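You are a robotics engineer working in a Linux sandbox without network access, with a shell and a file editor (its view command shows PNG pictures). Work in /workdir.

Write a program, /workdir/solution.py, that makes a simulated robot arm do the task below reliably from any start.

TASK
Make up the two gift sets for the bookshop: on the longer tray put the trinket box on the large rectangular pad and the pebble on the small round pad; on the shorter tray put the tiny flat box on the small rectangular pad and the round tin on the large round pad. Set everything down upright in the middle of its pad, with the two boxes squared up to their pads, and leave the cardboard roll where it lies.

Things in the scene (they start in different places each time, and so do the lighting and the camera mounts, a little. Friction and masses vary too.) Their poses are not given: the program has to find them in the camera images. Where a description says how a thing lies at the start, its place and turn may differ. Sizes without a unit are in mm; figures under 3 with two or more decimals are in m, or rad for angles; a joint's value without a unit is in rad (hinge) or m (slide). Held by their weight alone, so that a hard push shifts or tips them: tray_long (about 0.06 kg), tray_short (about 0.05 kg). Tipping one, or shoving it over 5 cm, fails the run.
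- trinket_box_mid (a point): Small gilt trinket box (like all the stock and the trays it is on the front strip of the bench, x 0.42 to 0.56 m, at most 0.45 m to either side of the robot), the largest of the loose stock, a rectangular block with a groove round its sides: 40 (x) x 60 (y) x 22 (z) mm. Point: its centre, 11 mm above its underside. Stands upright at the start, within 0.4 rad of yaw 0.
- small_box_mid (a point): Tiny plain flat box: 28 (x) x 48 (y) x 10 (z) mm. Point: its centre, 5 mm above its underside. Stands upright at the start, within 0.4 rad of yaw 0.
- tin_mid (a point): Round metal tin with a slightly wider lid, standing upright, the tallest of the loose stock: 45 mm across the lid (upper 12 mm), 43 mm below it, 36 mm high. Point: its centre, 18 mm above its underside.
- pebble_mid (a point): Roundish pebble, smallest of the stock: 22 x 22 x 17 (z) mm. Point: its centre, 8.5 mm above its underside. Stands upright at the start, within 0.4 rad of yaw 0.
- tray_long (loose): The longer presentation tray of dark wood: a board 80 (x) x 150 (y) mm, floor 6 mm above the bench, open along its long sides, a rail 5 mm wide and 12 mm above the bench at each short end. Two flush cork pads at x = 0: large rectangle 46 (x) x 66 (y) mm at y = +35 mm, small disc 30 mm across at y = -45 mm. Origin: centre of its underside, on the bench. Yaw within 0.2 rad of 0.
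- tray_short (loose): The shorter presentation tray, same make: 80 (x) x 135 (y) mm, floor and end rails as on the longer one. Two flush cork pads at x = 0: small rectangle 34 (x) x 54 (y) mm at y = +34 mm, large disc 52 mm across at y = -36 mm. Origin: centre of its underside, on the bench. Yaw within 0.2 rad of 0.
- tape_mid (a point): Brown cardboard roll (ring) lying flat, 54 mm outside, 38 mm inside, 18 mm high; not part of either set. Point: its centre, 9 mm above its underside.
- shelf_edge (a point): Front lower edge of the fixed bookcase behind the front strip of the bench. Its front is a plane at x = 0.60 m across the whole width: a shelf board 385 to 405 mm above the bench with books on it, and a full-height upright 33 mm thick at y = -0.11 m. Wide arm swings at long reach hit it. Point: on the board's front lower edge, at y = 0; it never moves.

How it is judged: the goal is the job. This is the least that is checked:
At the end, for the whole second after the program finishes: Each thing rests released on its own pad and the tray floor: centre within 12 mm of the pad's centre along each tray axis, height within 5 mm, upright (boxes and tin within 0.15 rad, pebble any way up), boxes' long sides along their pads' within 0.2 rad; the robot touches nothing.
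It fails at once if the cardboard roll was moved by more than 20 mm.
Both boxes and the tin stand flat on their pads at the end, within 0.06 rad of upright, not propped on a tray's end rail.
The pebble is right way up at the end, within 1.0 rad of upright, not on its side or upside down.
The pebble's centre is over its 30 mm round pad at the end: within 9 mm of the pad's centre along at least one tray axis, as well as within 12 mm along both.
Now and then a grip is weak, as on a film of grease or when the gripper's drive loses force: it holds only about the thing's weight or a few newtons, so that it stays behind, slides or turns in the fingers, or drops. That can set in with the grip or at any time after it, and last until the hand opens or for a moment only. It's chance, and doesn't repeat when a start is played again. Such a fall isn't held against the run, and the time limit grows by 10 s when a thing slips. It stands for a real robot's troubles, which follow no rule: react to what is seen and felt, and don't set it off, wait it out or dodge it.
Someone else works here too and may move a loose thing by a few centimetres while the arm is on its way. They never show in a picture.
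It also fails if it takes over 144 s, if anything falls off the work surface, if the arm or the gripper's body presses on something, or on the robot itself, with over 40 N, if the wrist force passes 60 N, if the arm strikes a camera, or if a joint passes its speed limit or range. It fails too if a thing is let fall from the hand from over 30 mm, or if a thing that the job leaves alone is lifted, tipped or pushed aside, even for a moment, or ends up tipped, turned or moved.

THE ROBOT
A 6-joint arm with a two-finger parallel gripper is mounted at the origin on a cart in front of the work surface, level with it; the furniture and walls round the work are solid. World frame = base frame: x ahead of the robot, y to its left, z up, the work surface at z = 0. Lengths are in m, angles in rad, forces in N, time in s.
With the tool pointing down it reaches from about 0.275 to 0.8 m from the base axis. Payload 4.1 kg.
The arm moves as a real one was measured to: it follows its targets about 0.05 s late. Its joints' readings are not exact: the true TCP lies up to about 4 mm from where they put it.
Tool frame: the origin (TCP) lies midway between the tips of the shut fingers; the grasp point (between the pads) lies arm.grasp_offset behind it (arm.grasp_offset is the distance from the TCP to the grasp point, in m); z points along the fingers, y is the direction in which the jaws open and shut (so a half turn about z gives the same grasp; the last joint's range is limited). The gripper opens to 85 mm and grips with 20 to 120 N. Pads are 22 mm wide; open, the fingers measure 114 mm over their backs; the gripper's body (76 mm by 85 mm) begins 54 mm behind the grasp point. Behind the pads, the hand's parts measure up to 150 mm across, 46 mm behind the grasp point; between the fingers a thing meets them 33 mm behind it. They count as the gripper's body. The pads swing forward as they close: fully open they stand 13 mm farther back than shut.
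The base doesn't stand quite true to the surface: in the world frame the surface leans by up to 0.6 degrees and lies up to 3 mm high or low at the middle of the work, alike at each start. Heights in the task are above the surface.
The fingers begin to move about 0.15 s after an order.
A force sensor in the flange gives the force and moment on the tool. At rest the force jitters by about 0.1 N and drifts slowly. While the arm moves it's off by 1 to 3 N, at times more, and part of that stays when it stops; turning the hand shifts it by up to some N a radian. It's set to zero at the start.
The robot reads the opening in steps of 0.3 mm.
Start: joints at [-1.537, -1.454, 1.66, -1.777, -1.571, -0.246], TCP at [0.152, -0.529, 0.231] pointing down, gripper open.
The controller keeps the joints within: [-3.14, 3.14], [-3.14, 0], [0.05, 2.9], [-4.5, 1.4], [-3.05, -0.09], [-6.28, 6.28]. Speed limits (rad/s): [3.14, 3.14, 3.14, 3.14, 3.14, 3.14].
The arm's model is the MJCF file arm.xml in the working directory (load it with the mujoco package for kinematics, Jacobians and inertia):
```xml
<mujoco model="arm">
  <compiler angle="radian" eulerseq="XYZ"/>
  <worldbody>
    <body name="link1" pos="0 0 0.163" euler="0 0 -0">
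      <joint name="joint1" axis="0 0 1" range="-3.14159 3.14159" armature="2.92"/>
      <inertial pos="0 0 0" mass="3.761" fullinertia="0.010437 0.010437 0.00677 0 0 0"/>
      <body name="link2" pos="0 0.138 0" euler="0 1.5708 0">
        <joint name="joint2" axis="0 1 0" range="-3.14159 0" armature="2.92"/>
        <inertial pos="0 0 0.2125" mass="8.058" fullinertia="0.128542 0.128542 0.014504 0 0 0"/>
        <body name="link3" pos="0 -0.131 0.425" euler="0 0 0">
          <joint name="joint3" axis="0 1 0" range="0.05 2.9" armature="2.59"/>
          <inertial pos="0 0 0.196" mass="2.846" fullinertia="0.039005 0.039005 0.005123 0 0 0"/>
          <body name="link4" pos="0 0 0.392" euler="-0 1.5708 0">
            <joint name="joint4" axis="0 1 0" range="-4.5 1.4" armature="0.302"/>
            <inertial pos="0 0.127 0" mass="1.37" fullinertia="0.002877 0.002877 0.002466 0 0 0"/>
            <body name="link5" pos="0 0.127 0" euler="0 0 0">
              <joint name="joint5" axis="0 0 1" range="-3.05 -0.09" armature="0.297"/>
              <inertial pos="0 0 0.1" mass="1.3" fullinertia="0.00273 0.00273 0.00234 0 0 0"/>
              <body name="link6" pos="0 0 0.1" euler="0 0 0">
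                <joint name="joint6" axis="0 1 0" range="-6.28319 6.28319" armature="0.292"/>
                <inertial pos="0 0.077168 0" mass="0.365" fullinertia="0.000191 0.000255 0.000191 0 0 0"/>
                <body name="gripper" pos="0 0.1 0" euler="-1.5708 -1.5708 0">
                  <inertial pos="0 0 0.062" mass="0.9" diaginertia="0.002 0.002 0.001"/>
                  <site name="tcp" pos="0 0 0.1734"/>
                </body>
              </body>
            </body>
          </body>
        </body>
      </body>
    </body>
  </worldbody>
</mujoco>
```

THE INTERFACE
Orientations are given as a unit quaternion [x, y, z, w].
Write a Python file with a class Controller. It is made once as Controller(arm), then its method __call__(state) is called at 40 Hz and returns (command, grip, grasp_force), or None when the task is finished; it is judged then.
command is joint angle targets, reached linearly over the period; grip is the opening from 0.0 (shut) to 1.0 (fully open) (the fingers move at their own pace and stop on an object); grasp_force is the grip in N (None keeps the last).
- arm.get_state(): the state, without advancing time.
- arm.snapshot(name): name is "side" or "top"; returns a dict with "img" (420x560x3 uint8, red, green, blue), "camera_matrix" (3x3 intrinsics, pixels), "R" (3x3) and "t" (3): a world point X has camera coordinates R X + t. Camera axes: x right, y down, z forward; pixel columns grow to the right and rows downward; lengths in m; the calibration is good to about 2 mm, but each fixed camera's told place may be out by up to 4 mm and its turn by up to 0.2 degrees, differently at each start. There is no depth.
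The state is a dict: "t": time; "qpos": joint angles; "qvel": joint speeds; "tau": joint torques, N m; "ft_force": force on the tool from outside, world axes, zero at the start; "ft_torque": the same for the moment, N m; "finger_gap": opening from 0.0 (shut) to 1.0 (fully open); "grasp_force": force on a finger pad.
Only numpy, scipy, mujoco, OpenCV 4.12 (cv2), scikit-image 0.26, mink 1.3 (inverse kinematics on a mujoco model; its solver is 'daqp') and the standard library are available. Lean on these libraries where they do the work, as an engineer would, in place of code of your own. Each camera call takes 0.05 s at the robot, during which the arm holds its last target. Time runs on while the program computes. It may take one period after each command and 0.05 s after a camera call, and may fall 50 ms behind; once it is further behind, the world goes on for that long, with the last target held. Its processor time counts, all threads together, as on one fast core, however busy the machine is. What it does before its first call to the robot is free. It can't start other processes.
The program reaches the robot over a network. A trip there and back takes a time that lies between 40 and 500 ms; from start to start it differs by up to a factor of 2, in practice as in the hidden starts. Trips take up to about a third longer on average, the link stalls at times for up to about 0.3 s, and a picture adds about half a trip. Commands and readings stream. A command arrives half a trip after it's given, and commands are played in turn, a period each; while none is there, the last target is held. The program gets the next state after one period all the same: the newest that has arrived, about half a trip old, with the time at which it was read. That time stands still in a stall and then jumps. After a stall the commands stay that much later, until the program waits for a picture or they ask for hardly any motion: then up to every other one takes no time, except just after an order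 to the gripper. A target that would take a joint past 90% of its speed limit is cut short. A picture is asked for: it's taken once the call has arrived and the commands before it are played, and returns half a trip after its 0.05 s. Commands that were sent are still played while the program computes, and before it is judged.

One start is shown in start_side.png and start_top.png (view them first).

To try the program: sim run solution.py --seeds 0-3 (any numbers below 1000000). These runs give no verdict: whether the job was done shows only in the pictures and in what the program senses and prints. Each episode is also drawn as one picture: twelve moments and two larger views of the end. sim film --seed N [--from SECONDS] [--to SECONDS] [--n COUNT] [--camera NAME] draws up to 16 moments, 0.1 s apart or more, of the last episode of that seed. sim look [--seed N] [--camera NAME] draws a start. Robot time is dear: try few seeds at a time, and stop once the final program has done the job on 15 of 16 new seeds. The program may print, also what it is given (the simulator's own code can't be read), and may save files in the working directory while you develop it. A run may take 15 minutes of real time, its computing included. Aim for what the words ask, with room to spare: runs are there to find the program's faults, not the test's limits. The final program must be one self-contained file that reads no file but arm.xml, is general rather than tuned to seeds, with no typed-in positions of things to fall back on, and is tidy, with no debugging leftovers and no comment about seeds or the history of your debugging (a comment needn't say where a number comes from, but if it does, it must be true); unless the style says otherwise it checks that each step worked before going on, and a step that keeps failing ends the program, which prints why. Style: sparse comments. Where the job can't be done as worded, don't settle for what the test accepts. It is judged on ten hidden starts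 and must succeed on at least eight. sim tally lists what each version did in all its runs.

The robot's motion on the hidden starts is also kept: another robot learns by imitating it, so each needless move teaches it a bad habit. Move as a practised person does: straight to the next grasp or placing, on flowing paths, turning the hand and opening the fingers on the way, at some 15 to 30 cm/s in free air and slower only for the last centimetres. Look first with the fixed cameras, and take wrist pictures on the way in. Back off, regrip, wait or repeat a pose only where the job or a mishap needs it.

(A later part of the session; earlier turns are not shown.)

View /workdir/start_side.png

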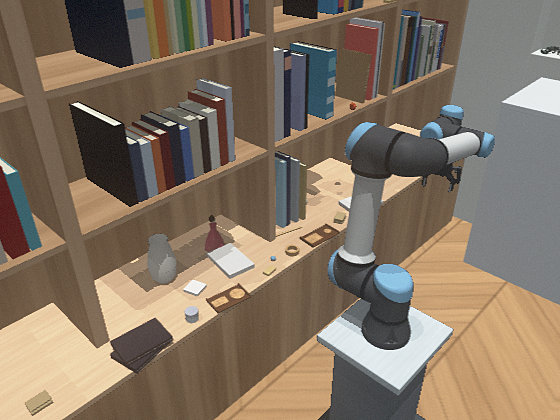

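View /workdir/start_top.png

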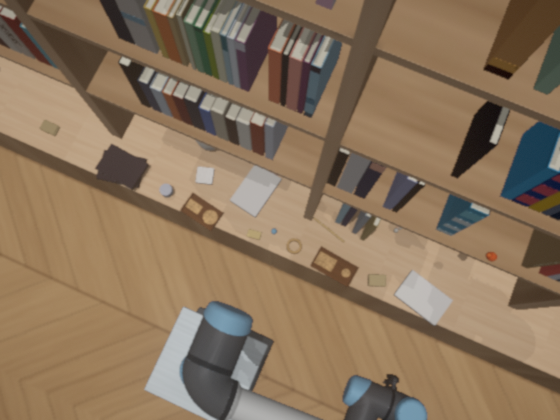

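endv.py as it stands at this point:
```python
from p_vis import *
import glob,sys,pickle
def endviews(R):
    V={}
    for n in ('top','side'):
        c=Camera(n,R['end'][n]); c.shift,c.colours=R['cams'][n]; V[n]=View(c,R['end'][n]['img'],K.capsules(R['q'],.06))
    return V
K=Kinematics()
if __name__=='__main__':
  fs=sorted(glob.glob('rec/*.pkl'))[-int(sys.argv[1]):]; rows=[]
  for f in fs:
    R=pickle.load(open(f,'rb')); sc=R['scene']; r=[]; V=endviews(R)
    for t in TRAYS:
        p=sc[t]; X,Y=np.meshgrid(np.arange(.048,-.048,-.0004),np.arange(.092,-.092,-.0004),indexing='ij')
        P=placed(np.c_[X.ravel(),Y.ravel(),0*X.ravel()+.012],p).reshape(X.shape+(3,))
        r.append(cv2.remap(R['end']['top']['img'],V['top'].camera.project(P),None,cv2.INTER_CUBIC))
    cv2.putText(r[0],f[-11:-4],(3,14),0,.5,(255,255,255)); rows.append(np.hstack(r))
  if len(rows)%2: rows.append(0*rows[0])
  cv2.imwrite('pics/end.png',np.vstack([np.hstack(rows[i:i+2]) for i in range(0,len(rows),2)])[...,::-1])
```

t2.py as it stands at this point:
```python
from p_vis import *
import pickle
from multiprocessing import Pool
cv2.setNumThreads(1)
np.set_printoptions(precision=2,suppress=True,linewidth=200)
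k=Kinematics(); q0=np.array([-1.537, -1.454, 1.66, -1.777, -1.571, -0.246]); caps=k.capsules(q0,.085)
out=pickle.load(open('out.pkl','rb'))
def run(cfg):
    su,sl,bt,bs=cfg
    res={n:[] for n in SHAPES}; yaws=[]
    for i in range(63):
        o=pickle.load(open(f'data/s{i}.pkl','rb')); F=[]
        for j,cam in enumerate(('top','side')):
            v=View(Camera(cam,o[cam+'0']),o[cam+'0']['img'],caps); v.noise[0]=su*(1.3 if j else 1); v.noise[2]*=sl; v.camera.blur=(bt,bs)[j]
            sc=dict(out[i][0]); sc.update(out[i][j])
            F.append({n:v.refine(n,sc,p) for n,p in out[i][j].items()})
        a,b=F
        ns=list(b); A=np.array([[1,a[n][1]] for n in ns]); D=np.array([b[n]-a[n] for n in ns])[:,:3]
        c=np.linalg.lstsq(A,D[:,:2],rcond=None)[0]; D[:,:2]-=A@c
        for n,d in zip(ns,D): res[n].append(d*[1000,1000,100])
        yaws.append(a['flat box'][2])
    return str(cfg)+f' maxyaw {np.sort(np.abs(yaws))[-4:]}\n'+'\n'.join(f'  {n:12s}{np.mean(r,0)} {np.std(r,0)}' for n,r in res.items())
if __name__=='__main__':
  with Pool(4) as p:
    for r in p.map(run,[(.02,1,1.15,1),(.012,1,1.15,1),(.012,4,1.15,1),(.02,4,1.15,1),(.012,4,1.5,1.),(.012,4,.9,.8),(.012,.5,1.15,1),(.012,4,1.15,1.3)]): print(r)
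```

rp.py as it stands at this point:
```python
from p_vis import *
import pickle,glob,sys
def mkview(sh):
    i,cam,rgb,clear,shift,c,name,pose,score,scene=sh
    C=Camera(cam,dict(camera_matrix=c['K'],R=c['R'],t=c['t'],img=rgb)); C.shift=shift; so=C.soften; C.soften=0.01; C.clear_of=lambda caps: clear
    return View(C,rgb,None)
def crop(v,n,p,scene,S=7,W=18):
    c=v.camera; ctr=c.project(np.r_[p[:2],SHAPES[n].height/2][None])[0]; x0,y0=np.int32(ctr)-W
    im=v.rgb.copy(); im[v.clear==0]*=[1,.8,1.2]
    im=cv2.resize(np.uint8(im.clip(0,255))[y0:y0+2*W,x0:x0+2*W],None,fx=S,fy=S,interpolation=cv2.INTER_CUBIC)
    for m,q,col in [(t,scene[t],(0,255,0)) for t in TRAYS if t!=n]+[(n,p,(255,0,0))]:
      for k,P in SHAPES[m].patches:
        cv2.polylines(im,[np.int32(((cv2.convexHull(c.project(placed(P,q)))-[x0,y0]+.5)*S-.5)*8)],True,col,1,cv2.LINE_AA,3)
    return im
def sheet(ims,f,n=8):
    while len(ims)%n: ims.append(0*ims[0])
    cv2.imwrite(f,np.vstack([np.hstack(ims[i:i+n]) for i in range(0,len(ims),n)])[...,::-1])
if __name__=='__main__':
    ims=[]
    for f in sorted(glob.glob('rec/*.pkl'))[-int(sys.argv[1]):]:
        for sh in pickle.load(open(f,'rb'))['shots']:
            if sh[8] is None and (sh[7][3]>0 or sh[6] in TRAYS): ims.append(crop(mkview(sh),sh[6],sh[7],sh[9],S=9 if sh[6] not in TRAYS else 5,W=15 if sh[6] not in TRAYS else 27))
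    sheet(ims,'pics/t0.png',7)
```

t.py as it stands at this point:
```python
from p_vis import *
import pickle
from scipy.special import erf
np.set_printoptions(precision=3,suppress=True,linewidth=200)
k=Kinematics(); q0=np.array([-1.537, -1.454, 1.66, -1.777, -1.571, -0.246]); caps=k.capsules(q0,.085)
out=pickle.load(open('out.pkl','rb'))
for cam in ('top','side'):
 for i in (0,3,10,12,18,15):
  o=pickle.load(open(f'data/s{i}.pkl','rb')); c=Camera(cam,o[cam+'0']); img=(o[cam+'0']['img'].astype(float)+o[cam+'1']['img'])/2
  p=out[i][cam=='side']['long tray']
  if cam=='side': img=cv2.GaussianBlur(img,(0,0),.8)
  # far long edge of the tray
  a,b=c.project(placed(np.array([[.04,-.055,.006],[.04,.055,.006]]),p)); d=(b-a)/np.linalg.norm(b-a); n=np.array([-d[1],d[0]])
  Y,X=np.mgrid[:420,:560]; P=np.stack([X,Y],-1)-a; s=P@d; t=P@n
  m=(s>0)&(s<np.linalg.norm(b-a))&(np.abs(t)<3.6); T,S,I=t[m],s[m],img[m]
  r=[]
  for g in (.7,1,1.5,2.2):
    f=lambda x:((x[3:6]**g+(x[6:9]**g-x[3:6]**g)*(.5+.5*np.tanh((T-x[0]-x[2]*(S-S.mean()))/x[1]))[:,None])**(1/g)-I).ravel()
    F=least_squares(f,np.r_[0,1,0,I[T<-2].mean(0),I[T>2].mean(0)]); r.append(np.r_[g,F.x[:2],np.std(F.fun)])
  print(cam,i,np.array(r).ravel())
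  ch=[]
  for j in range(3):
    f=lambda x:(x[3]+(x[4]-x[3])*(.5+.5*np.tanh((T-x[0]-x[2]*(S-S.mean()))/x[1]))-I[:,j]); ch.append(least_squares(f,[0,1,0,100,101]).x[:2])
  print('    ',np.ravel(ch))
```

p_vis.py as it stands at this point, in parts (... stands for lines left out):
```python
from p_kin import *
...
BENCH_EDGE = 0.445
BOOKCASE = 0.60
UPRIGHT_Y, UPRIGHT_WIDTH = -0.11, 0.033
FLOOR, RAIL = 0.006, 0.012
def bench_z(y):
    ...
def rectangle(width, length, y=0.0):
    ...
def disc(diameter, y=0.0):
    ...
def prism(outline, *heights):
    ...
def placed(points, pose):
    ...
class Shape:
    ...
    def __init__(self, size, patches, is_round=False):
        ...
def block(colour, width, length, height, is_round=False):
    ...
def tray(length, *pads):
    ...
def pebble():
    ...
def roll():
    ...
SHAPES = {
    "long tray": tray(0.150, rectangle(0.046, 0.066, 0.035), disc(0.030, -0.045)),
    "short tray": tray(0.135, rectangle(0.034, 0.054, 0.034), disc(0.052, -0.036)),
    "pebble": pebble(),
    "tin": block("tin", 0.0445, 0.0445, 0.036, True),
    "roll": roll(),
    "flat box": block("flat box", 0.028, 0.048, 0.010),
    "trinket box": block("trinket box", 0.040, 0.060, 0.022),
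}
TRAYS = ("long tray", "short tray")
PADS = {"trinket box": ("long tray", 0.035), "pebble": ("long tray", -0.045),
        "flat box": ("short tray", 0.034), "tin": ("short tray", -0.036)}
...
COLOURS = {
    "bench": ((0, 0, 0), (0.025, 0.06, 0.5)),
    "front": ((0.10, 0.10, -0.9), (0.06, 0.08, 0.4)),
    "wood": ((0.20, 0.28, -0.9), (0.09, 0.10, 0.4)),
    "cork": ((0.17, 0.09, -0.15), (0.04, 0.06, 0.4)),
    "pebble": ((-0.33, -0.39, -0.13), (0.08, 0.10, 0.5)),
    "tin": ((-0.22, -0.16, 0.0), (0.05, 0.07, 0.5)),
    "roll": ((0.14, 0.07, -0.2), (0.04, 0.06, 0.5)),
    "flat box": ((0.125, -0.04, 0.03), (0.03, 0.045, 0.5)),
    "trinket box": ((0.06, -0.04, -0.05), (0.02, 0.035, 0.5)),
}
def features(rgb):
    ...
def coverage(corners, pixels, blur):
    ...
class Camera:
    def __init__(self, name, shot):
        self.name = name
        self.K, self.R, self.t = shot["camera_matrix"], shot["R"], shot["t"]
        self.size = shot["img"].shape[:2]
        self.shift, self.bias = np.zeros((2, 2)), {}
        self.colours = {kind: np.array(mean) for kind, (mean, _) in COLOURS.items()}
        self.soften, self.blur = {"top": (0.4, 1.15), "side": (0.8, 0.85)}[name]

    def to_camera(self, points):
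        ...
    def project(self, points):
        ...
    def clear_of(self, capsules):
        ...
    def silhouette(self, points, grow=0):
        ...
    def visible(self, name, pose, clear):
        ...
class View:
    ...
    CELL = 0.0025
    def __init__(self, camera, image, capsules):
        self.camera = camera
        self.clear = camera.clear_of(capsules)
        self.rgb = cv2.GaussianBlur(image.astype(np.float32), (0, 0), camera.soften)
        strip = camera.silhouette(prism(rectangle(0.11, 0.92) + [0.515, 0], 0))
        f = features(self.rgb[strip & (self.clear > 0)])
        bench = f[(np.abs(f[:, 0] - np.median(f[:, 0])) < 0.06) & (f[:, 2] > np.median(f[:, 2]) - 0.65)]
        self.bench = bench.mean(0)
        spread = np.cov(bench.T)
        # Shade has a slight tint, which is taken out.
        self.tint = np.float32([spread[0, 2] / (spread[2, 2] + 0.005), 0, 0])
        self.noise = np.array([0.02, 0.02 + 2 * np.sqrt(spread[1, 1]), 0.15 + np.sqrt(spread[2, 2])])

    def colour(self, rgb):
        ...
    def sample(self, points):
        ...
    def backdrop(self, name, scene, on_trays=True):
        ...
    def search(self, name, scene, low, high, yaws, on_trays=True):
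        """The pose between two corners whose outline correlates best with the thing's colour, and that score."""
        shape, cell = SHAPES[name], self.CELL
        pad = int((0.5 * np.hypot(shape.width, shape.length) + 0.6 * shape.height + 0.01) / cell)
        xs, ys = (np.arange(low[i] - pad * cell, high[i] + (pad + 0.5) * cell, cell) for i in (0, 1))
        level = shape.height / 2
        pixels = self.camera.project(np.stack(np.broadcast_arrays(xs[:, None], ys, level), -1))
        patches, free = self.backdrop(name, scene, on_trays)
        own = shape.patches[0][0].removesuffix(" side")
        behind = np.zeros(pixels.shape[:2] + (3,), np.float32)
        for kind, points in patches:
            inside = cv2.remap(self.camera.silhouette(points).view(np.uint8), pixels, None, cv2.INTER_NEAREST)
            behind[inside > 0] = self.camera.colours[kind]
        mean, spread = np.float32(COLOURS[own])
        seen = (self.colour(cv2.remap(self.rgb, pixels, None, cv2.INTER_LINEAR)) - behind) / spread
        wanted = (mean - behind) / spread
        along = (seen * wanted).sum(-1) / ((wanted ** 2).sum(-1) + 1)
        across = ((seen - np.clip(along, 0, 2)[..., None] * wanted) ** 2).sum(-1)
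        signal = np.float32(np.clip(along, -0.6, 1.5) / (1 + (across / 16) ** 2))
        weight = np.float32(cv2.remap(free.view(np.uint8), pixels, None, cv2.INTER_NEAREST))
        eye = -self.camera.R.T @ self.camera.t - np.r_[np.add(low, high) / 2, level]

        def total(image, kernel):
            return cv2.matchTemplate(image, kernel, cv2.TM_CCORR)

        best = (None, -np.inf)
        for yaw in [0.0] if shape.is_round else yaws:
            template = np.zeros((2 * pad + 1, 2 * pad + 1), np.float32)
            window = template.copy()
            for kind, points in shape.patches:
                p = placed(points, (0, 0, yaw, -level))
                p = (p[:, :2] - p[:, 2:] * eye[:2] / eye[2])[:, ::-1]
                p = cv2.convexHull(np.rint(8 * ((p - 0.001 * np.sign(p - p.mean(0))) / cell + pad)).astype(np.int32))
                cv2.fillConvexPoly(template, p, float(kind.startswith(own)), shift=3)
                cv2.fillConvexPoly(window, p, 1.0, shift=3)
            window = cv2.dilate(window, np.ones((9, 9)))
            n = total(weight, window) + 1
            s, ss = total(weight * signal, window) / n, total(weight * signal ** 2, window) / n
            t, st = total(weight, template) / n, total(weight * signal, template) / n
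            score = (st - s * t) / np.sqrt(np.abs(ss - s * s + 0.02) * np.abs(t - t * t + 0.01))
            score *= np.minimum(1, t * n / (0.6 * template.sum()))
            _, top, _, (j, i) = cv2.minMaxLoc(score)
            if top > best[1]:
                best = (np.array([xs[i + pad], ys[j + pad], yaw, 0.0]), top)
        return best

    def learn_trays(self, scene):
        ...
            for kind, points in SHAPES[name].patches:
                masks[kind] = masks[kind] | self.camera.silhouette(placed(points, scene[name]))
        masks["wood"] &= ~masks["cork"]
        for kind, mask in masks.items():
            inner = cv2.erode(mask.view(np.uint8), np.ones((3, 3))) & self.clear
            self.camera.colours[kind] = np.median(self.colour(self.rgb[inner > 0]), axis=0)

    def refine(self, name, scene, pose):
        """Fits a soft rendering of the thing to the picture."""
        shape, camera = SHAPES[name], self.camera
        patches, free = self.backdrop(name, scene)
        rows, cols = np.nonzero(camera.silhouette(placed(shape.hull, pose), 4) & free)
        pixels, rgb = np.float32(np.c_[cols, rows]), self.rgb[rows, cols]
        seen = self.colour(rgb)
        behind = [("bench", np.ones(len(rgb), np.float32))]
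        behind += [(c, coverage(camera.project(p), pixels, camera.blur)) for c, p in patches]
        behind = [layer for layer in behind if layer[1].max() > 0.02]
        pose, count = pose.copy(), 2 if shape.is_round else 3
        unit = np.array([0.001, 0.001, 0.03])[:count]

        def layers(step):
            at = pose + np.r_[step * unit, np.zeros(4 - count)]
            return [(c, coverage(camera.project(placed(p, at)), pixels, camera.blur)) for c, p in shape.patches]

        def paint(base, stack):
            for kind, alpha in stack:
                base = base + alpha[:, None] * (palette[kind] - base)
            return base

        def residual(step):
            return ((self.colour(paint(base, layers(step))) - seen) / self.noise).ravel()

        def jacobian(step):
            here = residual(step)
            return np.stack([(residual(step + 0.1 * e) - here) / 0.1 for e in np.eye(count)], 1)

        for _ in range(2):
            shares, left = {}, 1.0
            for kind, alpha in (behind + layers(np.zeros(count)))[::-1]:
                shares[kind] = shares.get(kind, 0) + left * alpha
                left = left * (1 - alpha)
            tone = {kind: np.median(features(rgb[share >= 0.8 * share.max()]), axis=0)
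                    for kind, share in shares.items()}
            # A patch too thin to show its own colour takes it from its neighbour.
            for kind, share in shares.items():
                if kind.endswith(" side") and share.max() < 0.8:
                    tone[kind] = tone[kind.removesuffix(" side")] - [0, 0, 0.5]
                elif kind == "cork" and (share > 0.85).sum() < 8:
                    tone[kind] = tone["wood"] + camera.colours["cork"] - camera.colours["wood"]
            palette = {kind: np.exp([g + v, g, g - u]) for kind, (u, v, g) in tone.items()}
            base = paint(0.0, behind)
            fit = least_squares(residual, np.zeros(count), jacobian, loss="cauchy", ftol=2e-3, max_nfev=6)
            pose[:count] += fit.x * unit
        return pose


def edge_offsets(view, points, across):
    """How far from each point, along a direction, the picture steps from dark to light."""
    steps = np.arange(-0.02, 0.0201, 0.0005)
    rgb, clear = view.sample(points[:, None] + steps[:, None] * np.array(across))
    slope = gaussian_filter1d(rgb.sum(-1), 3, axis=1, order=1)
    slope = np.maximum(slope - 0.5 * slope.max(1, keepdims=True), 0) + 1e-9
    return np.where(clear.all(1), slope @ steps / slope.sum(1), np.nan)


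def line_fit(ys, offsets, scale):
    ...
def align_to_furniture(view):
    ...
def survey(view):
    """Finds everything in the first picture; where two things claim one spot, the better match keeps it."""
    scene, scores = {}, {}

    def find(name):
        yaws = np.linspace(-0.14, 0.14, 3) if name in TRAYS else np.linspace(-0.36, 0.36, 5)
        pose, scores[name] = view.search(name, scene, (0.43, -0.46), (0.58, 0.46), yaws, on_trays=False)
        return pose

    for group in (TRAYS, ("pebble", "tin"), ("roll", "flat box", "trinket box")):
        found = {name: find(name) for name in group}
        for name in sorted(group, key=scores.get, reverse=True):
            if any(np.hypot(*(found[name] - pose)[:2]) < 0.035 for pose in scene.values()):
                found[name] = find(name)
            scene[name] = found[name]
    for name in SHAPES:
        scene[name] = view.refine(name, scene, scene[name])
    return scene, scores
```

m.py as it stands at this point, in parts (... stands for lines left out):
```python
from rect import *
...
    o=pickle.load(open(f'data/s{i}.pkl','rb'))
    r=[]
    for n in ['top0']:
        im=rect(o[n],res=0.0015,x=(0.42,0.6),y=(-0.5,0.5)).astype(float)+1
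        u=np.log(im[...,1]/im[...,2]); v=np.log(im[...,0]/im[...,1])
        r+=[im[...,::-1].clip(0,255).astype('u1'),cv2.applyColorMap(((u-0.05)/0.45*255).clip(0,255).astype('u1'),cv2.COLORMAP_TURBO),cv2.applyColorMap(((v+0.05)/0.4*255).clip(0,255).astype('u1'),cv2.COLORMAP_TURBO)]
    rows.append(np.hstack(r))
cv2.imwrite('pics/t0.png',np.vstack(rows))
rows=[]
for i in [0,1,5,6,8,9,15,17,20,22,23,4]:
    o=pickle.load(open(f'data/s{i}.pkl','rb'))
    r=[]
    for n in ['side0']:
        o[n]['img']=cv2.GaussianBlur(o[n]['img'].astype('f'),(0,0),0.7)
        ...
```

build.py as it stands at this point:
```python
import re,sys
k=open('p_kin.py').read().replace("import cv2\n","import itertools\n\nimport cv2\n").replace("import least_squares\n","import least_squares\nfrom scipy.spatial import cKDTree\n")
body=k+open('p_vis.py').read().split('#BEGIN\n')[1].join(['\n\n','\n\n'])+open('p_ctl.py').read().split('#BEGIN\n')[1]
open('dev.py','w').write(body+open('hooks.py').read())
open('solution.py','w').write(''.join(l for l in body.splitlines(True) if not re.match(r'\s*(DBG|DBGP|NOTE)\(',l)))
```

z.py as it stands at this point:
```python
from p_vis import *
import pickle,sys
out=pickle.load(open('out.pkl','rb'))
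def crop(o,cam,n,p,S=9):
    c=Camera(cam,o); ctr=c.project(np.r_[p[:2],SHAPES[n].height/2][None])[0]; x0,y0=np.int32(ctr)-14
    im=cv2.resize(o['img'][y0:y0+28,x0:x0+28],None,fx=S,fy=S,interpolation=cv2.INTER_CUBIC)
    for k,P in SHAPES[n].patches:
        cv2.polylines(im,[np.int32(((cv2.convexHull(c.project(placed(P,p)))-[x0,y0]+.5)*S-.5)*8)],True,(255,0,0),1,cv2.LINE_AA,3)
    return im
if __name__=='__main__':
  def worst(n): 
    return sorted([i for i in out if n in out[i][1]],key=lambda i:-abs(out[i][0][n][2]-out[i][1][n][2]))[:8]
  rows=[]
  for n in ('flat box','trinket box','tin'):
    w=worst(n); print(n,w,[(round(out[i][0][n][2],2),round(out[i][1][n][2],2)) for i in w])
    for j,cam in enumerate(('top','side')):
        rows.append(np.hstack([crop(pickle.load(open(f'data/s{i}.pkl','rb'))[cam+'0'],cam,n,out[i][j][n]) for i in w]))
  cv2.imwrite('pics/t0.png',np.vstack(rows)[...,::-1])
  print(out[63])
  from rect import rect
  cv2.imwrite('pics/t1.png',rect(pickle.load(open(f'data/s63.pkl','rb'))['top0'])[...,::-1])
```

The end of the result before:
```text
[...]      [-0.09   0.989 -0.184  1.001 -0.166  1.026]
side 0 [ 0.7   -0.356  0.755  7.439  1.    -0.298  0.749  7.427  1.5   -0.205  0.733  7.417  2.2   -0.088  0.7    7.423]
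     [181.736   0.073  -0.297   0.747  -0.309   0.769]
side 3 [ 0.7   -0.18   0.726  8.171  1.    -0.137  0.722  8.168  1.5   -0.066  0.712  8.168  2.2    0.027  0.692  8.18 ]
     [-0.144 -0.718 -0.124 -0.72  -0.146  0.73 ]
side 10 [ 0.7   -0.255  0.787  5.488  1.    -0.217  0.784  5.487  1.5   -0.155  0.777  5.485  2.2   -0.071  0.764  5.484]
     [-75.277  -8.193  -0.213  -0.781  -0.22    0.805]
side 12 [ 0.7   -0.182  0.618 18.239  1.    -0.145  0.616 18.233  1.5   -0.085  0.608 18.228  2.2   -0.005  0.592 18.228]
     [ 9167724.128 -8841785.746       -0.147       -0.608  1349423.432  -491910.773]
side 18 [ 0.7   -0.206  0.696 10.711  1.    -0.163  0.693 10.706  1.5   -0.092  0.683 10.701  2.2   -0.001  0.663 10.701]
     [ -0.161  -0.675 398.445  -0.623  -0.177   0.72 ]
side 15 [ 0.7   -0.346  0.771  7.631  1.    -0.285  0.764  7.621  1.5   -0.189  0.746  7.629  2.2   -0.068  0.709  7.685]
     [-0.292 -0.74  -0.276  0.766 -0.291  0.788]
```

```bash
cd /workdir; sed -i 's/"top": (0.4, 1.15), "side": (0.8, 0.85)/"top": (0.4, 1.05), "side": (0.8, 0.8)/' p_vis.py
cat > t3.py <<'E'
from endv import *
import p_vis, p_ctl
np.set_printoptions(precision=1,suppress=True,linewidth=200)
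src=open('p_vis.py').read().replace("            pose[:count] += fit.x * unit\n        return pose","            pose[:count] += fit.x * unit\n        self.dbg=(rows,cols,rgb,paint(base,layers(np.zeros(count))),tone)\n        return pose")
G={}; exec(src,G); View.refine=G['View'].refine
ims=[]
for f in sorted(glob.glob('rec/*.pkl'))[-8:]:
    R=pickle.load(open(f,'rb')); sc=R['scene']; V=endviews(R); line=f[-11:-4]; row=[]
    for n,(t,y) in PADS.items():
        pad=np.r_[sc[t][:2]+rot(sc[t][2])@[0,y],sc[t][2],FLOOR]
        line+=f' | {n[:4]}'
        for cam,v in V.items():
            p=v.refine(n,sc,pad); p=v.refine(n,sc,p); line+=str((p-pad)[:2]@rot(pad[2])*1000)
            if 'box' in n:
                r,c,a,b,tone=v.dbg
                for I in (a,b):
                    im=np.zeros((32,32,3),'u1'); im[(r-r.min()).clip(0,31),(c-c.min()).clip(0,31)]=I.clip(0,255); row.append(cv2.resize(im,None,fx=7,fy=7,interpolation=0))
    print(line); ims.append(np.hstack(row))
cv2.imwrite('pics/t0.png',np.vstack(ims)[...,::-1])
E
python t3.py
```

View /workdir/pics/t0.png

```text
725.242 | trin[-3.1  2.5][-2.2  2.3] | pebb[-3.3 -1.7][-2.8 -2.7] | flat[0.1 1.2][-2.5  2.3] | tin[-0.2  0.5][-1.6  0.2]
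730.282 | trin[-0.3  2. ][0.8 1.7] | pebb[-0.7  1.9][0.  2.3] | flat[-1.9  2.3][-4.  -0.1] | tin[-2.5 -0.9][-1.6 -2.5]
739.777 | trin[-2.3  6.5][-2.7  2.5] | pebb[-2.3 -0.1][-2.1 -1.6] | flat[-0.1  2.5][-3.1  2. ] | tin[-0.8 -3.2][ 2.6 -9.1]
739.804 | trin[-1.8 -1.6][-1.1 -2.3] | pebb[0.1 2.3][0.4 1.7] | flat[-1.6  3.3][-4.6 -0.8] | tin[-2.5  3.7][-4.5  2.9]
767.789 | trin[-1.2  2.6][-1.9  1.4] | pebb[-0.8  1.1][0.  0.6] | flat[-0.8  1.6][-4.7 -0.2] | tin[-1.5  2.6][-2.6  2.2]
788.330 | trin[-0.4  4. ][-1.7  2.5] | pebb[2.3 2.3][2.5 2.4] | flat[0.8 4.3][-0.4  3. ] | tin[-1.6  0.1][-1.  -1.1]
790.891 | trin[-1.4  7.9][-3.   2.8] | pebb[-2.4 -0.2][-1.9 -1.8] | flat[-0.1  1.6][-1.7 -0.4] | tin[-6.4  1.8][-2.5  1.3]
794.748 | trin[-3.3  2.6][-3.6  2.2] | pebb[-3.3  0. ][-3.1 -0.8] | flat[0.1 0.6][-1.8  0.6] | tin[ 0.8 -0.8][-0.9  0.4]
```

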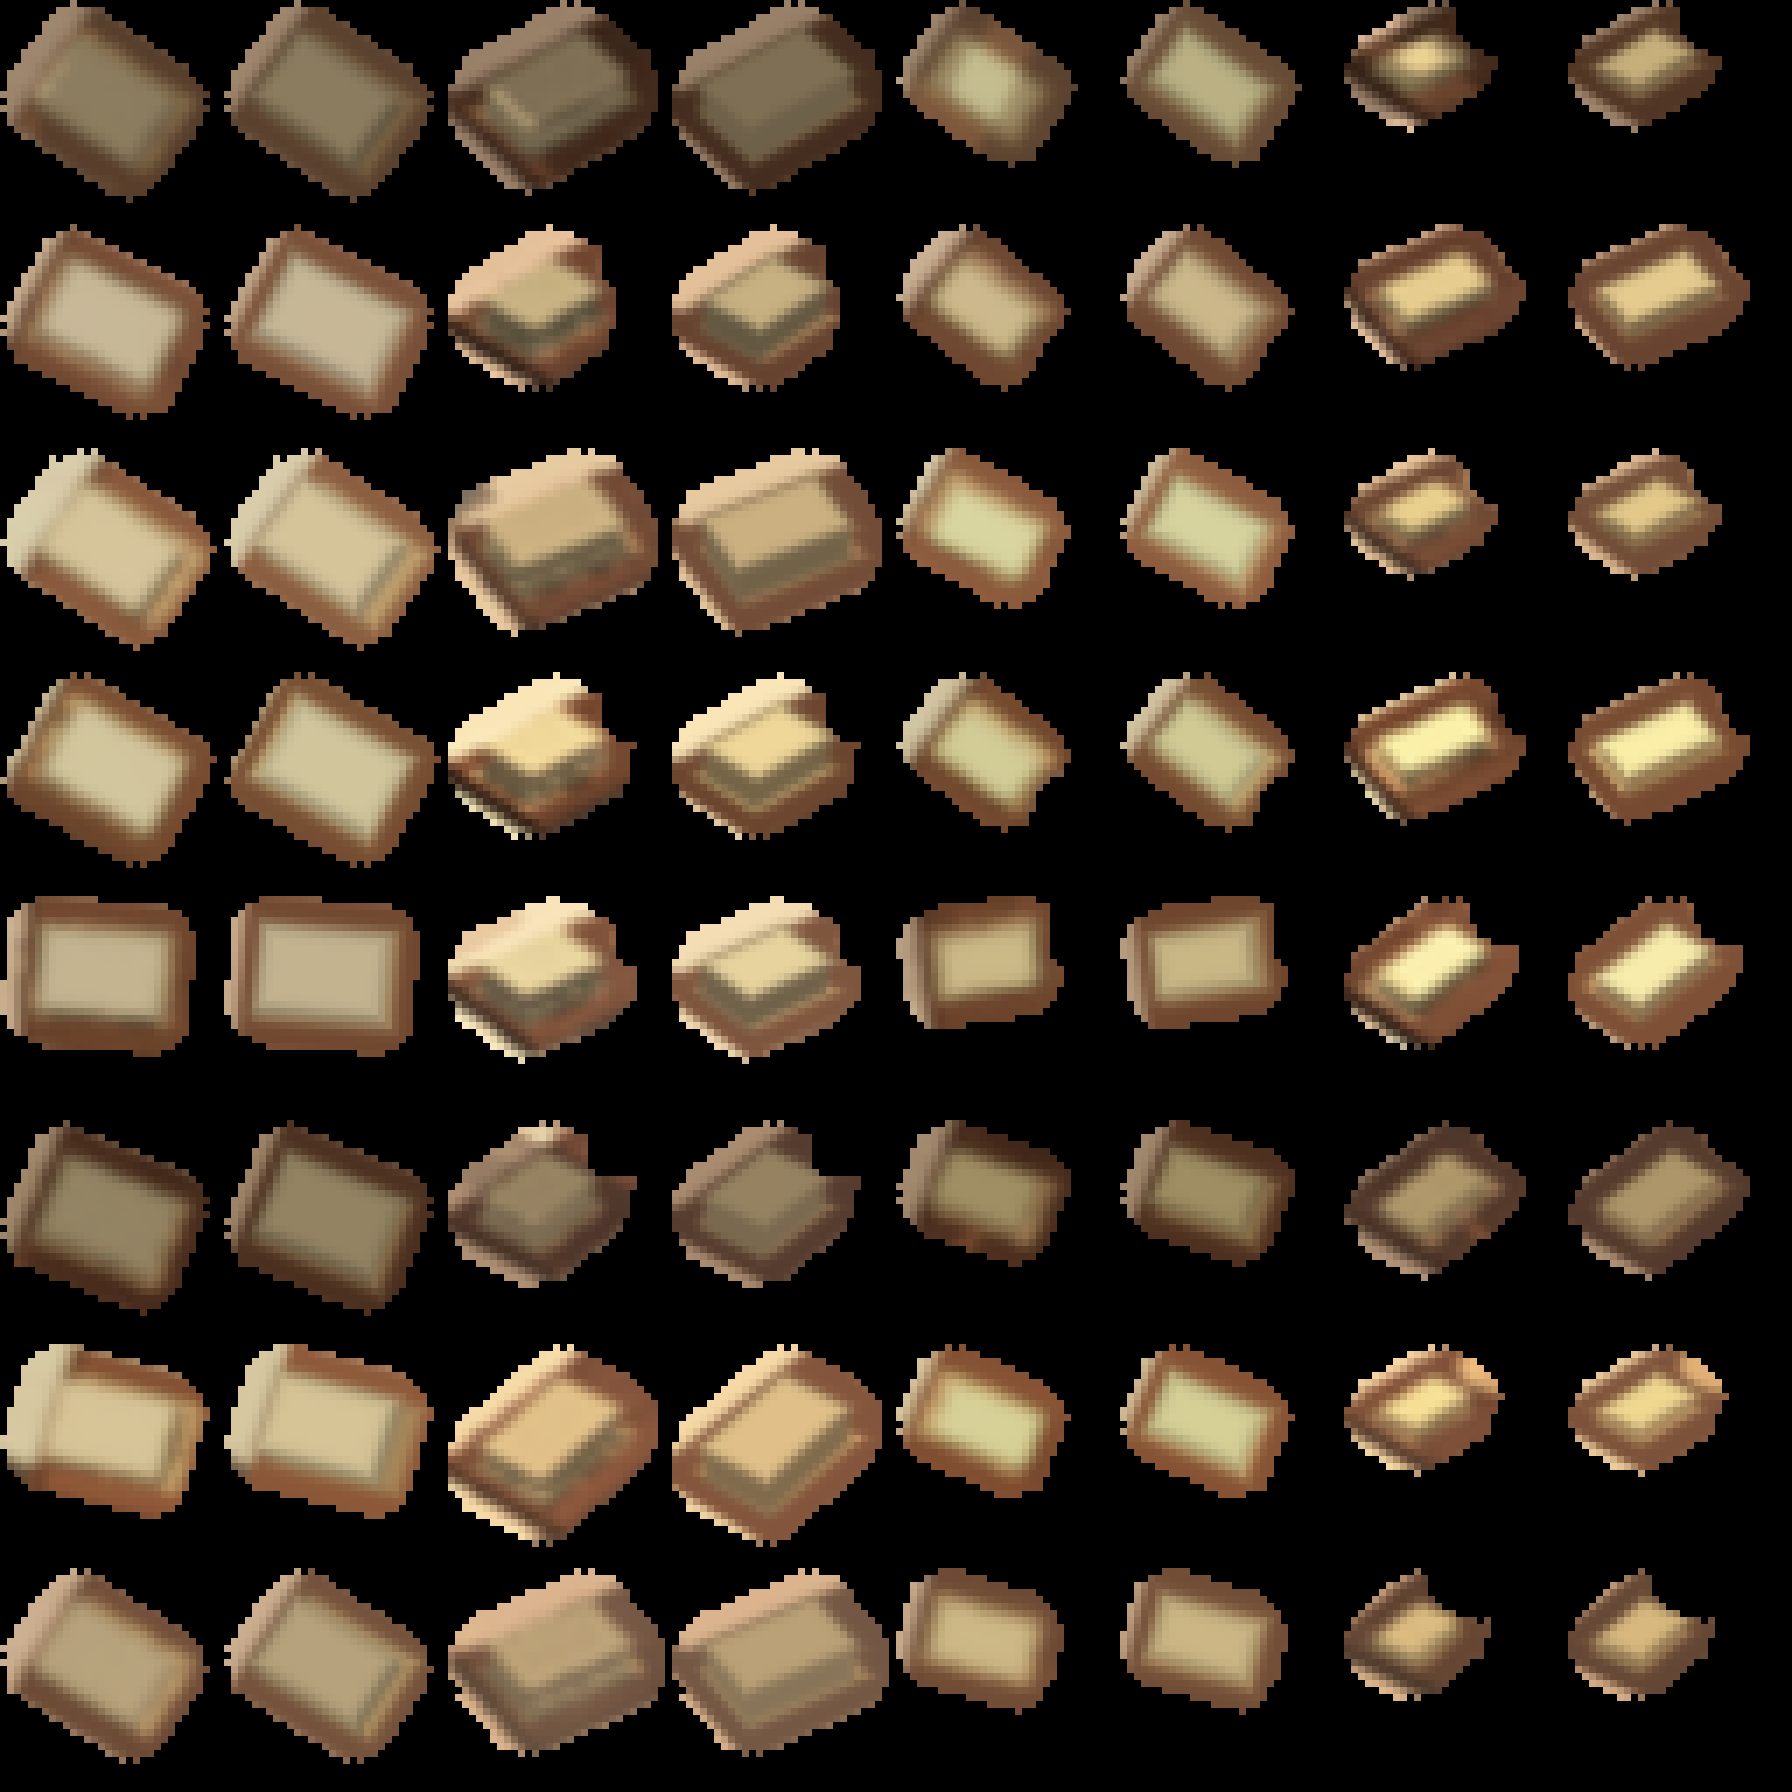

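```bash
cd /workdir; python - <<'E'
s=open('p_vis.py').read()
a=s.index("    def refine(");b=s.index("def edge_offsets")
s=s[:a]+'''    def refine(self, name, scene, pose):
        """Fits a soft rendering of the thing to the picture."""
        shape, camera = SHAPES[name], self.camera
        patches, free = self.backdrop(name, scene)
        rows, cols = np.nonzero(camera.silhouette(placed(shape.hull, pose), 4) & free)
        if len(rows) < 30:
            return pose
        pixels, rgb = np.float32(np.c_[cols, rows]), self.rgb[rows, cols]
        seen = self.colour(rgb)
        (_, front), *behind = [(kind, coverage(camera.project(p), pixels, camera.blur)) for kind, p in patches]
        behind = [(kind, cover) for kind, cover in behind if cover.max() > 0.02]
        pose, count = pose.copy(), 2 if shape.is_round else 3
        unit = np.array([0.001, 0.001, 0.03])[:count]

        def shares(step):
            at = pose + np.r_[step * unit, np.zeros(4 - count)]
            own = [(kind, coverage(camera.project(placed(p, at)), pixels, camera.blur)) for kind, p in shape.patches]
            result, covered = defaultdict(float), 0.0
            for kind, cover in (behind + own)[::-1]:
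                result[kind] += np.maximum(cover - covered, 0)
                covered = np.maximum(cover, covered)
            result["front"] += (1 - covered) * front
            result["bench"] += (1 - covered) * (1 - front)
            return result

        def residual(step):
            drawn = np.stack(list(shares(step).values()), 1) @ palette
            return ((self.colour(drawn) - seen) / self.noise).ravel()

        def jacobian(step):
            here = residual(step)
            return np.stack([(residual(step + 0.1 * e) - here) / 0.1 for e in np.eye(count)], 1)

        for _ in range(2):
            parts = shares(np.zeros(count))
            tone = {kind: np.median(features(rgb[share >= 0.8 * share.max()]), axis=0)
                    for kind, share in parts.items()}
            # A patch too thin to show its own colour takes it from its neighbour.
            for kind, share in parts.items():
                if kind.endswith(" side") and share.max() < 0.8:
                    tone[kind] = tone[kind.removesuffix(" side")] - [0, 0, 0.4]
                elif kind == "cork" and (share > 0.85).sum() < 8:
                    tone[kind] = tone["wood"] + camera.colours["cork"] - camera.colours["wood"]
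            palette = np.exp([[g + v, g, g - u] for u, v, g in tone.values()])
            fit = least_squares(residual, np.zeros(count), jacobian, loss="cauchy", ftol=2e-3, max_nfev=6)
            pose[:count] += fit.x * unit
        return pose


'''+s[b:]
s=s.replace("#BEGIN","from collections import defaultdict\n#BEGIN")
open('p_vis.py','w').write(s)
s=open('build.py').read().replace('"import itertools\\n\\n','"import itertools\\nfrom collections import defaultdict\\n\\n'); open('build.py','w').write(s)
E
sed -i 's/for r in p.map(run,.*/for r in p.map(run,[(.02,1,1.05,.8),(.02,.5,1.05,.8),(.02,1,1.05,.95),(.012,1,1.05,.8)]): print(r)/' t2.py; OMP_NUM_THREADS=1 python t2.py
cat > t3.py <<'E'
from endv import *
np.set_printoptions(precision=1,suppress=True,linewidth=200)
for f in sorted(glob.glob('rec/*.pkl'))[-int(sys.argv[1]):]:
    R=pickle.load(open(f,'rb')); V=endviews(R); line=f[-11:-4]
    S={}
    for cam,v in V.items():
        sc=dict(R['scene'])
        for t in TRAYS: sc[t]=v.refine(t,sc,sc[t])
        S[cam]=sc
    for n,(t,y) in PADS.items():
        line+=f' | {n[:4]}'
        for cam,v in V.items():
            sc=S[cam]; pad=np.r_[sc[t][:2]+rot(sc[t][2])@[0,y],sc[t][2],FLOOR]
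            p=v.refine(n,sc,pad); p=v.refine(n,sc,p); line+=str((p-pad)[:2]@rot(pad[2])*1000)
    print(line, [(S['top'][t]-R['scene'][t])[:2]*1000 for t in TRAYS])
E
python t3.py 8
```

```text
(0.02, 1, 1.05, 0.8) maxyaw [0.48 0.49 0.51 0.52]
  long tray   [ 0.48 -0.13  0.14] [0.47 0.64 0.8 ]
  short tray  [ 0.57 -0.3  -0.03] [0.47 0.46 0.93]
  pebble      [-0.47  0.44  0.  ] [0.45 0.48 0.  ]
  tin         [-0.53 -0.35  0.  ] [0.65 0.89 0.  ]
  roll        [ 0.3  -0.54  0.  ] [0.52 0.55 0.  ]
  flat box    [-0.62  0.34  1.47] [0.34 0.42 2.3 ]
  trinket box [0.09 0.59 0.7 ] [0.5  0.7  3.16]
(0.02, 0.5, 1.05, 0.8) maxyaw [0.47 0.49 0.51 0.52]
  long tray   [ 0.38 -0.04  0.09] [0.4  0.58 0.67]
  short tray  [ 0.48 -0.23  0.02] [0.4  0.42 0.84]
  pebble      [-0.42  0.42  0.  ] [0.45 0.5  0.  ]
  tin         [-0.36 -0.5   0.  ] [0.61 0.89 0.  ]
  roll        [ 0.19 -0.24  0.  ] [0.49 0.52 0.  ]
  flat box    [-0.45  0.16  1.37] [0.36 0.43 2.16]
  trinket box [0.04 0.45 0.57] [0.45 0.63 3.06]
(0.02, 1, 1.05, 0.95) maxyaw [0.48 0.49 0.51 0.52]
  long tray   [ 0.42 -0.03  0.19] [0.45 0.67 0.82]
  short tray  [ 0.49 -0.19  0.  ] [0.46 0.4  0.96]
  pebble      [-0.57  0.56  0.  ] [0.47 0.5  0.  ]
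  tin         [-0.65 -0.23  0.  ] [0.68 0.91 0.  ]
  roll        [ 0.26 -0.5   0.  ] [0.54 0.59 0.  ]
  flat box    [-0.06 -0.3   2.95] [0.52 0.59 2.97]
  trinket box [-0.04  0.71  0.71] [0.5  0.73 3.08]
(0.012, 1, 1.05, 0.8) maxyaw [0.48 0.49 0.51 0.51]
  long tray   [ 0.46 -0.15  0.12] [0.52 0.7  0.89]
  short tray  [ 0.56 -0.29 -0.1 ] [0.55 0.54 1.03]
  pebble      [-0.47  0.56  0.  ] [0.51 0.56 0.  ]
  tin         [-0.48 -0.32  0.  ] [0.79 1.01 0.  ]
  roll        [ 0.38 -0.78  0.  ] [0.59 0.59 0.  ]
  flat box    [-0.69  0.37  1.47] [0.4  0.48 2.44]
  trinket box [0.06 0.68 0.58] [0.57 0.77 3.51]
725.242 | trin[-2.5  2.4][-3.7  2.1] | pebb[-3.4 -1.6][-5.1 -1.7] | flat[-0.4  0.4][-0.6  3.4] | tin[-0.6  0.1][0.6 1.5] [array([-0., -0.]), array([0.6, 0.3])]
730.282 | trin[ 1.8 -0.8][0.4 1.5] | pebb[-0.5  0.4][0.3 2.1] | flat[-2.1  1.3][-4.5  0.8] | tin[-1.7  0.1][-2.1 -1.4] [array([-0.6,  1.5]), array([-0.2, -0.1])]
739.777 | trin[-2.2  6.3][-2.8  3.8] | pebb[-2.2  0.3][-3.1 -0.2] | flat[-0.4 -1.6][-2.6  0.5] | tin[ 0.8 -4.7][  3.7 -10.4] [array([-0.1, -0.3]), array([0.2, 2.5])]
739.804 | trin[ 0.6 -2.6][-2.   0.1] | pebb[0.1 2.8][-0.7  4.2] | flat[-1.5  1.4][-4.1  0.2] | tin[-1.6  3.8][-3.8  3.8] [array([-0.3, -0.4]), array([-0. ,  0.7])]
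767.789 | trin[0.4 1.9][-2.9  2.7] | pebb[-0.6  1.7][-1.2  2.1] | flat[-0.2  0.1][-3.9  0.8] | tin[-0.9  3.2][-2.4  2.7] [array([-0.4, -0.5]), array([-0.1,  0. ])]
788.330 | trin[0.5 2.3][-1.5  3. ] | pebb[3.  2.2][4.1 4.1] | flat[2.  3.5][-0.3  3.8] | tin[-1.3 -0.1][-1.  -0.4] [array([-0.4,  0.3]), array([-0.2,  0.6])]
790.891 | trin[-0.2  8. ][-3.2  3.8] | pebb[-2.4  0.4][-2.9  0.2] | flat[-0.6 -1.5][-1.4 -1.2] | tin[-5.1 -1.7][-1.5  2.7] [array([-0.2, -0.6]), array([-0.2,  1.2])]
794.748 | trin[-2.6  2.5][-2.9  2.7] | pebb[-3.4  0.3][-4.2  0.5] | flat[-0.2  0.5][-1.2  1.8] | tin[ 1.3 -1.3][0.6 1.3] [array([ 0. , -0.3]), array([-0.1,  0.1])]
```

```bash
cd /workdir; sed -i 's/0.15 + np.sqrt(spread\[2, 2\])/0.1 + 0.6 * np.sqrt(spread[2, 2])/' p_vis.py
cat > t4.py <<'E'
from rp import *
np.set_printoptions(precision=1,suppress=True,linewidth=200)
cv2.setNumThreads(1); rng=np.random.default_rng(0)
def settle(v,n,sc,p):
    for k in range(5):
        q=v.refine(n,sc,p); d=np.hypot(*(q-p)[:2]); p=q
        if d<.003: break
    return p,k
for f in sorted(glob.glob('rec/*.pkl'))[-10:]:
    R=pickle.load(open(f,'rb')); first=R['shots'][0][9]; last=None
    for sh in R['shots']:
        if sh[6] in TRAYS and sh[0]!=last:
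            last=sh[0]; v=mkview(sh); n=sh[6]; true=first[n]; sc=dict(sh[9])
            p,k=settle(v,n,sc,true); line=f'{f[-11:-4]} {sh[1]} {n} vis {v.camera.visible(n,true,v.clear):.2f} {(p-true)[:3]*[1e3,1e3,1e2]}'
            for j in range(6):
                a=rng.uniform(0,7); d=rng.uniform(.015,.03); p,k=settle(v,n,sc,true+[d*np.cos(a),d*np.sin(a),rng.uniform(-.15,.15),0]); line+=f' | {np.hypot(*(p-true)[:2])*1e3:.1f} {k}'
            print(line)
E
python t4.py; cat > t.py <<'E'
from p_vis import *
import pickle
k=Kinematics(); q0=np.array([-1.537, -1.454, 1.66, -1.777, -1.571, -0.246]); caps=k.capsules(q0,.085)
o=pickle.load(open(f'data/s63.pkl','rb'))
for cam in ('top','side'):
  v=View(Camera(cam,o[cam+'0']),o[cam+'0']['img'],caps)
  if cam=='top': align_to_furniture(v); sc,s=survey(v); print(sc['trinket box'],s)
  print(v.search('trinket box',{},(.45,-.43),(.49,-.38),np.linspace(-.36,.36,5)),v.camera.visible('trinket box',np.array([.468,-.405,-.15,0]),v.clear))
E
python t.py
```

```text
500.176 side short tray vis 0.61 [-0.7 -0.5  0.5] | 0.9 1 | 0.9 1 | 40.5 1 | 0.9 1 | 0.9 1 | 0.9 1
500.176 side long tray vis 0.91 [ 0.5 -1.9  2.3] | 1.9 1 | 1.9 1 | 1.9 1 | 1.9 1 | 1.9 1 | 1.9 1
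500.176 side long tray vis 0.83 [ 1.1 -1.5  1.1] | 1.9 2 | 1.9 2 | 1.9 1 | 1.9 1 | 1.9 1 | 1.9 1
500.176 side short tray vis 0.89 [-0.3 -0.8 -0.4] | 0.9 1 | 0.9 1 | 0.9 1 | 0.9 1 | 0.9 1 | 24.1 0
510.048 side long tray vis 0.80 [ 0.9 -0.8 -0.6] | 1.3 1 | 1.2 1 | 1.3 1 | 1.3 1 | 1.3 1 | 1.2 1
510.048 side long tray vis 0.90 [ 1.3 -0.8 -0.5] | 1.5 2 | 1.5 2 | 1.5 1 | 1.5 1 | 1.5 1 | 27.1 1
510.048 side short tray vis 0.77 [-0.  -1.1 -0.5] | 1.1 1 | 1.1 1 | 1.1 1 | 1.1 2 | 1.1 2 | 1.1 1
510.048 side short tray vis 0.66 [ 0.7 -1.4  1.7] | 1.6 1 | 1.6 1 | 1.6 1 | 1.6 2 | 1.6 1 | 1.6 2
725.242 side long tray vis 0.90 [ 1.5 -1.8  1.3] | 2.3 2 | 2.3 1 | 2.3 1 | 2.3 1 | 2.4 1 | 2.4 1
725.242 side short tray vis 0.65 [-1.1 -0.3 -0.2] | 1.1 2 | 1.1 1 | 1.1 1 | 1.1 2 | 1.1 1 | 22.2 1
725.242 side long tray vis 0.79 [ 2.1 -1.2  1.2] | 2.3 1 | 2.4 1 | 21.4 1 | 21.5 1 | 2.4 1 | 2.3 1
725.242 side short tray vis 0.54 [-0.9  0.1 -0.2] | 0.8 2 | 0.8 1 | 0.9 2 | 0.8 1 | 0.8 1 | 0.8 1
730.282 side long tray vis 0.63 [ 1.6 -0.1  1. ] | 1.6 1 | 1.6 2 | 1.6 1 | 1.6 1 | 1.6 1 | 1.6 1
730.282 side short tray vis 0.90 [ 1.1 -1.4  1. ] | 1.8 1 | 1.8 1 | 1.8 1 | 25.1 1 | 1.8 1 | 1.8 1
730.282 side short tray vis 0.89 [ 1.6 -1.  -0.1] | 1.9 1 | 19.7 1 | 1.9 1 | 17.3 1 | 18.0 1 | 1.9 1
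730.282 side long tray vis 0.45 [-0.6  0.8 -3.1] | 1.2 2 | 25.9 0 | 1.1 2 | 1.6 1 | 1.6 1 | 0.9 1
739.777 side long tray vis 0.90 [ 0.5 -3.4  2.4] | 3.5 1 | 3.4 1 | 3.4 1 | 3.4 1 | 3.4 1 | 3.4 1
739.777 side long tray vis 0.81 [ 0.1 -2.5  1.1] | 24.3 0 | 2.5 2 | 2.5 1 | 2.5 1 | 2.5 1 | 2.5 2
739.777 side short tray vis 0.51 [-1.3  0.4  1.3] | 1.4 1 | 1.4 1 | 1.4 1 | 1.4 1 | 1.4 2 | 1.4 1
739.777 side short tray vis 0.76 [-0.1  0.3  0.7] | 0.3 1 | 0.3 1 | 30.9 1 | 0.3 1 | 0.3 1 | 0.3 1
739.777 side short tray vis 0.60 [-0.1  0.1  3.8] | 0.2 1 | 0.2 1 | 0.2 1 | 0.2 1 | 0.2 1 | 0.2 1
739.777 side short tray vis 0.73 [-0.2 -0.6  2.1] | 0.8 2 | 0.7 1 | 23.6 1 | 10.3 2 | 23.6 1 | 23.6 1
739.804 top long tray vis 0.40 [ 0.9  0.9 -1.5] | 1.2 1 | 1.2 1 | 1.2 1 | 1.2 1 | 1.2 2 | 1.2 1
739.804 side long tray vis 0.69 [ 0.7 -0.2 -1.7] | 22.8 1 | 21.0 1 | 12.3 1 | 0.8 1 | 0.8 1 | 0.8 2
739.804 side short tray vis 0.81 [ 0.3 -1.3  2.7] | 1.4 1 | 22.1 1 | 1.4 1 | 1.4 1 | 22.1 2 | 1.4 1
739.804 side short tray vis 0.90 [-0.3 -1.3  2. ] | 1.4 2 | 24.2 0 | 1.4 2 | 1.4 1 | 1.4 1 | 1.4 1
767.789 side short tray vis 0.68 [ 0.2  0.3 -0.9] | 23.8 1 | 0.5 1 | 0.5 1 | 20.7 0 | 25.7 1 | 25.6 1
767.789 side short tray vis 0.93 [-0.6 -0.7 -0.3] | 26.3 1 | 0.9 1 | 26.3 0 | 25.1 1 | 24.4 1 | 0.9 1
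767.789 side long tray vis 0.69 [ 1.  -0.3  2. ] | 1.1 1 | 1.1 2 | 1.0 1 | 1.0 1 | 1.2 1 | 1.1 1
767.789 side long tray vis 0.49 [ 0.7 -0.5  0. ] | 0.8 2 | 8.4 2 | 0.8 2 | 8.4 2 | 0.8 2 | 0.8 1
788.330 side short tray vis 0.94 [ 0.5 -0.8 -0.6] | 1.0 1 | 1.0 2 | 1.0 1 | 1.0 1 | 1.0 1 | 1.0 1
788.330 side long tray vis 0.54 [ 0.5 -0.2 -1.2] | 0.6 1 | 0.6 1 | 0.6 1 | 0.6 2 | 0.6 2 | 0.5 1
788.330 side short tray vis 0.86 [ 1.4 -0.4  0.3] | 1.4 1 | 22.0 1 | 1.4 1 | 1.4 1 | 1.4 1 | 21.4 1
788.330 side long tray vis 0.77 [ 0.3 -1.2 -1.9] | 1.3 1 | 22.8 1 | 19.7 1 | 1.3 1 | 21.7 1 | 1.3 2
790.891 side long tray vis 0.70 [ 0.9 -2.4 -1. ] | 2.5 1 | 2.5 2 | 2.5 1 | 2.5 2 | 2.5 1 | 2.5 2
790.891 side long tray vis 0.90 [ 1.5 -3.8 -0.3] | 4.2 1 | 4.1 1 | 20.2 0 | 4.2 1 | 4.2 1 | 27.3 1
790.891 side short tray vis 0.60 [-2.7 -0.  -4.2] | 2.9 2 | 3.2 3 | 2.9 2 | 3.2 1 | 3.2 1 | 2.7 1
790.891 side short tray vis 0.89 [-0.9  0.6 -0.4] | 1.2 1 | 27.1 0 | 1.2 1 | 1.2 1 | 1.1 1 | 1.2 1
790.891 side short tray vis 0.76 [ 0.2 -0.6  3.6] | 0.5 1 | 0.6 1 | 0.5 1 | 0.6 1 | 0.6 1 | 0.6 2
794.748 side short tray vis 0.73 [-0.9 -0.2 -3.4] | 0.9 1 | 0.9 1 | 30.9 1 | 31.2 1 | 0.9 3 | 22.4 1
794.748 side short tray vis 0.58 [-1.8 -0.8 -2.3] | 23.5 0 | 1.9 2 | 1.8 1 | 26.7 0 | 2.0 1 | 28.3 0
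794.748 side long tray vis 0.91 [-0.2 -1.6  0. ] | 1.6 1 | 1.6 1 | 1.6 1 | 1.6 1 | 1.6 1 | 1.6 1
794.748 side long tray vis 0.80 [ 1.3 -1.3  0.8] | 1.7 2 | 1.7 2 | 1.8 1 | 1.8 1 | 1.7 2 | 1.8 1
[ 0.47099197 -0.39419096 -0.18892116  0.        ] {'long tray': 0.6094653010368347, 'short tray': 0.5564988851547241, 'pebble': 0.7986475825309753, 'tin': 0.8602483868598938, 'roll': 0.7333671450614929, 'flat box': 0.8527302742004395, 'trinket box': 0.47899138927459717}
(array([ 0.47 , -0.395, -0.36 ,  0.   ]), 0.4807707369327545) 1.0
(array([ 0.4775, -0.38  ,  0.36  ,  0.    ]), 0.39455434679985046) 0.23788546255506607
```

```bash
cd /workdir; python - <<'E'
s=open('p_vis.py').read()
s=s.replace('''        """Fits a soft rendering of the thing to the picture."""''','''        """Fits a soft rendering of the thing to the picture. Returns the pose and the misfit left."""''')
s=s.replace("        if len(rows) < 30:\n            return pose\n","        if len(rows) < 30:\n            return pose, np.inf\n")
s=s.replace("            pose[:count] += fit.x * unit\n        return pose\n","            pose[:count] += fit.x * unit\n        return pose, fit.cost / len(rgb)\n")
s=s.replace("view.refine(name, scene, scene[name])","view.refine(name, scene, scene[name])[0]")
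s=s.replace("        mean, spread = np.float32(COLOURS[own])\n","        mean, spread = np.float32([self.camera.colours[own], COLOURS[own][1]])\n")
open('p_vis.py','w').write(s)
E
sed -i 's/v.refine(\([a-z]*\),sc,\([a-z\[]*\]*\))/v.refine(\1,sc,\2)[0]/g' t3.py; grep refine t3.py
cat > t4.py <<'E'
from rp import *
np.set_printoptions(precision=2,suppress=True,linewidth=200)
cv2.setNumThreads(1); rng=np.random.default_rng(0)
def settle(v,n,sc,p):
    for k in range(3):
        q,c=v.refine(n,sc,p); d=np.hypot(*(q-p)[:2]); p=q
        if d<.004: break
    return p,c
E0=[];E1=[]
for f in sorted(glob.glob('rec/*.pkl'))[-8:]:
    R=pickle.load(open(f,'rb')); first=R['shots'][0][9]; last=None
    for sh in R['shots']:
        if sh[6] in TRAYS and sh[0]!=last:
            last=sh[0]; v=mkview(sh); v.camera.colours=R['cams'][sh[1]][1]; n=sh[6]; true=first[n]; sc=dict(sh[9])
            for j in range(7):
                a=rng.uniform(0,7); d=rng.uniform(.015,.03); old=true+np.array([d*np.cos(a),d*np.sin(a),rng.uniform(-.15,.15),0])*(j>0)
                p,c=settle(v,n,sc,old)
                g,s=v.search(n,sc,old[:2]-.04,old[:2]+.04,old[2]+np.array([-.15,0,.15])); q,c2=settle(v,n,sc,g)
                (E1 if j else E0).append([np.hypot(*(p-true)[:2])*1e3,np.hypot(*(q-true)[:2])*1e3,c2/c,s])
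E0,E1=np.array(E0),np.array(E1)
print('unmoved, search wrong',E0[E0[:,1]>5]); print('incumbent right, search wrong',np.sort(E1[(E1[:,0]<5)&(E1[:,1]>5),2])); print('incumbent wrong, search right',np.sort(E1[(E1[:,0]>5)&(E1[:,1]<5),2])); print('both wrong',((E1[:,0]>5)&(E1[:,1]>5)).sum(),len(E1))
E
python t4.py
```

```text
        for t in TRAYS: sc[t]=v.refine(t,sc,sc[t])[0]
            p=v.refine(n,sc,pad)[0]; p=v.refine(n,sc,p)[0]; line+=str((p-pad)[:2]@rot(pad[2])*1000)
unmoved, search wrong []
incumbent right, search wrong []
incumbent wrong, search right [0.26 0.27 0.3  0.3  0.31 0.32 0.36 0.38 0.38 0.4  0.4  0.4  0.43 0.45 0.47 0.48 0.49 0.51 0.51 0.52 0.52 0.53 0.53 0.57 0.58 0.59 0.61 0.62 0.62 0.65 0.67 0.72 0.75 0.76 0.76 0.86]
both wrong 0 210
```

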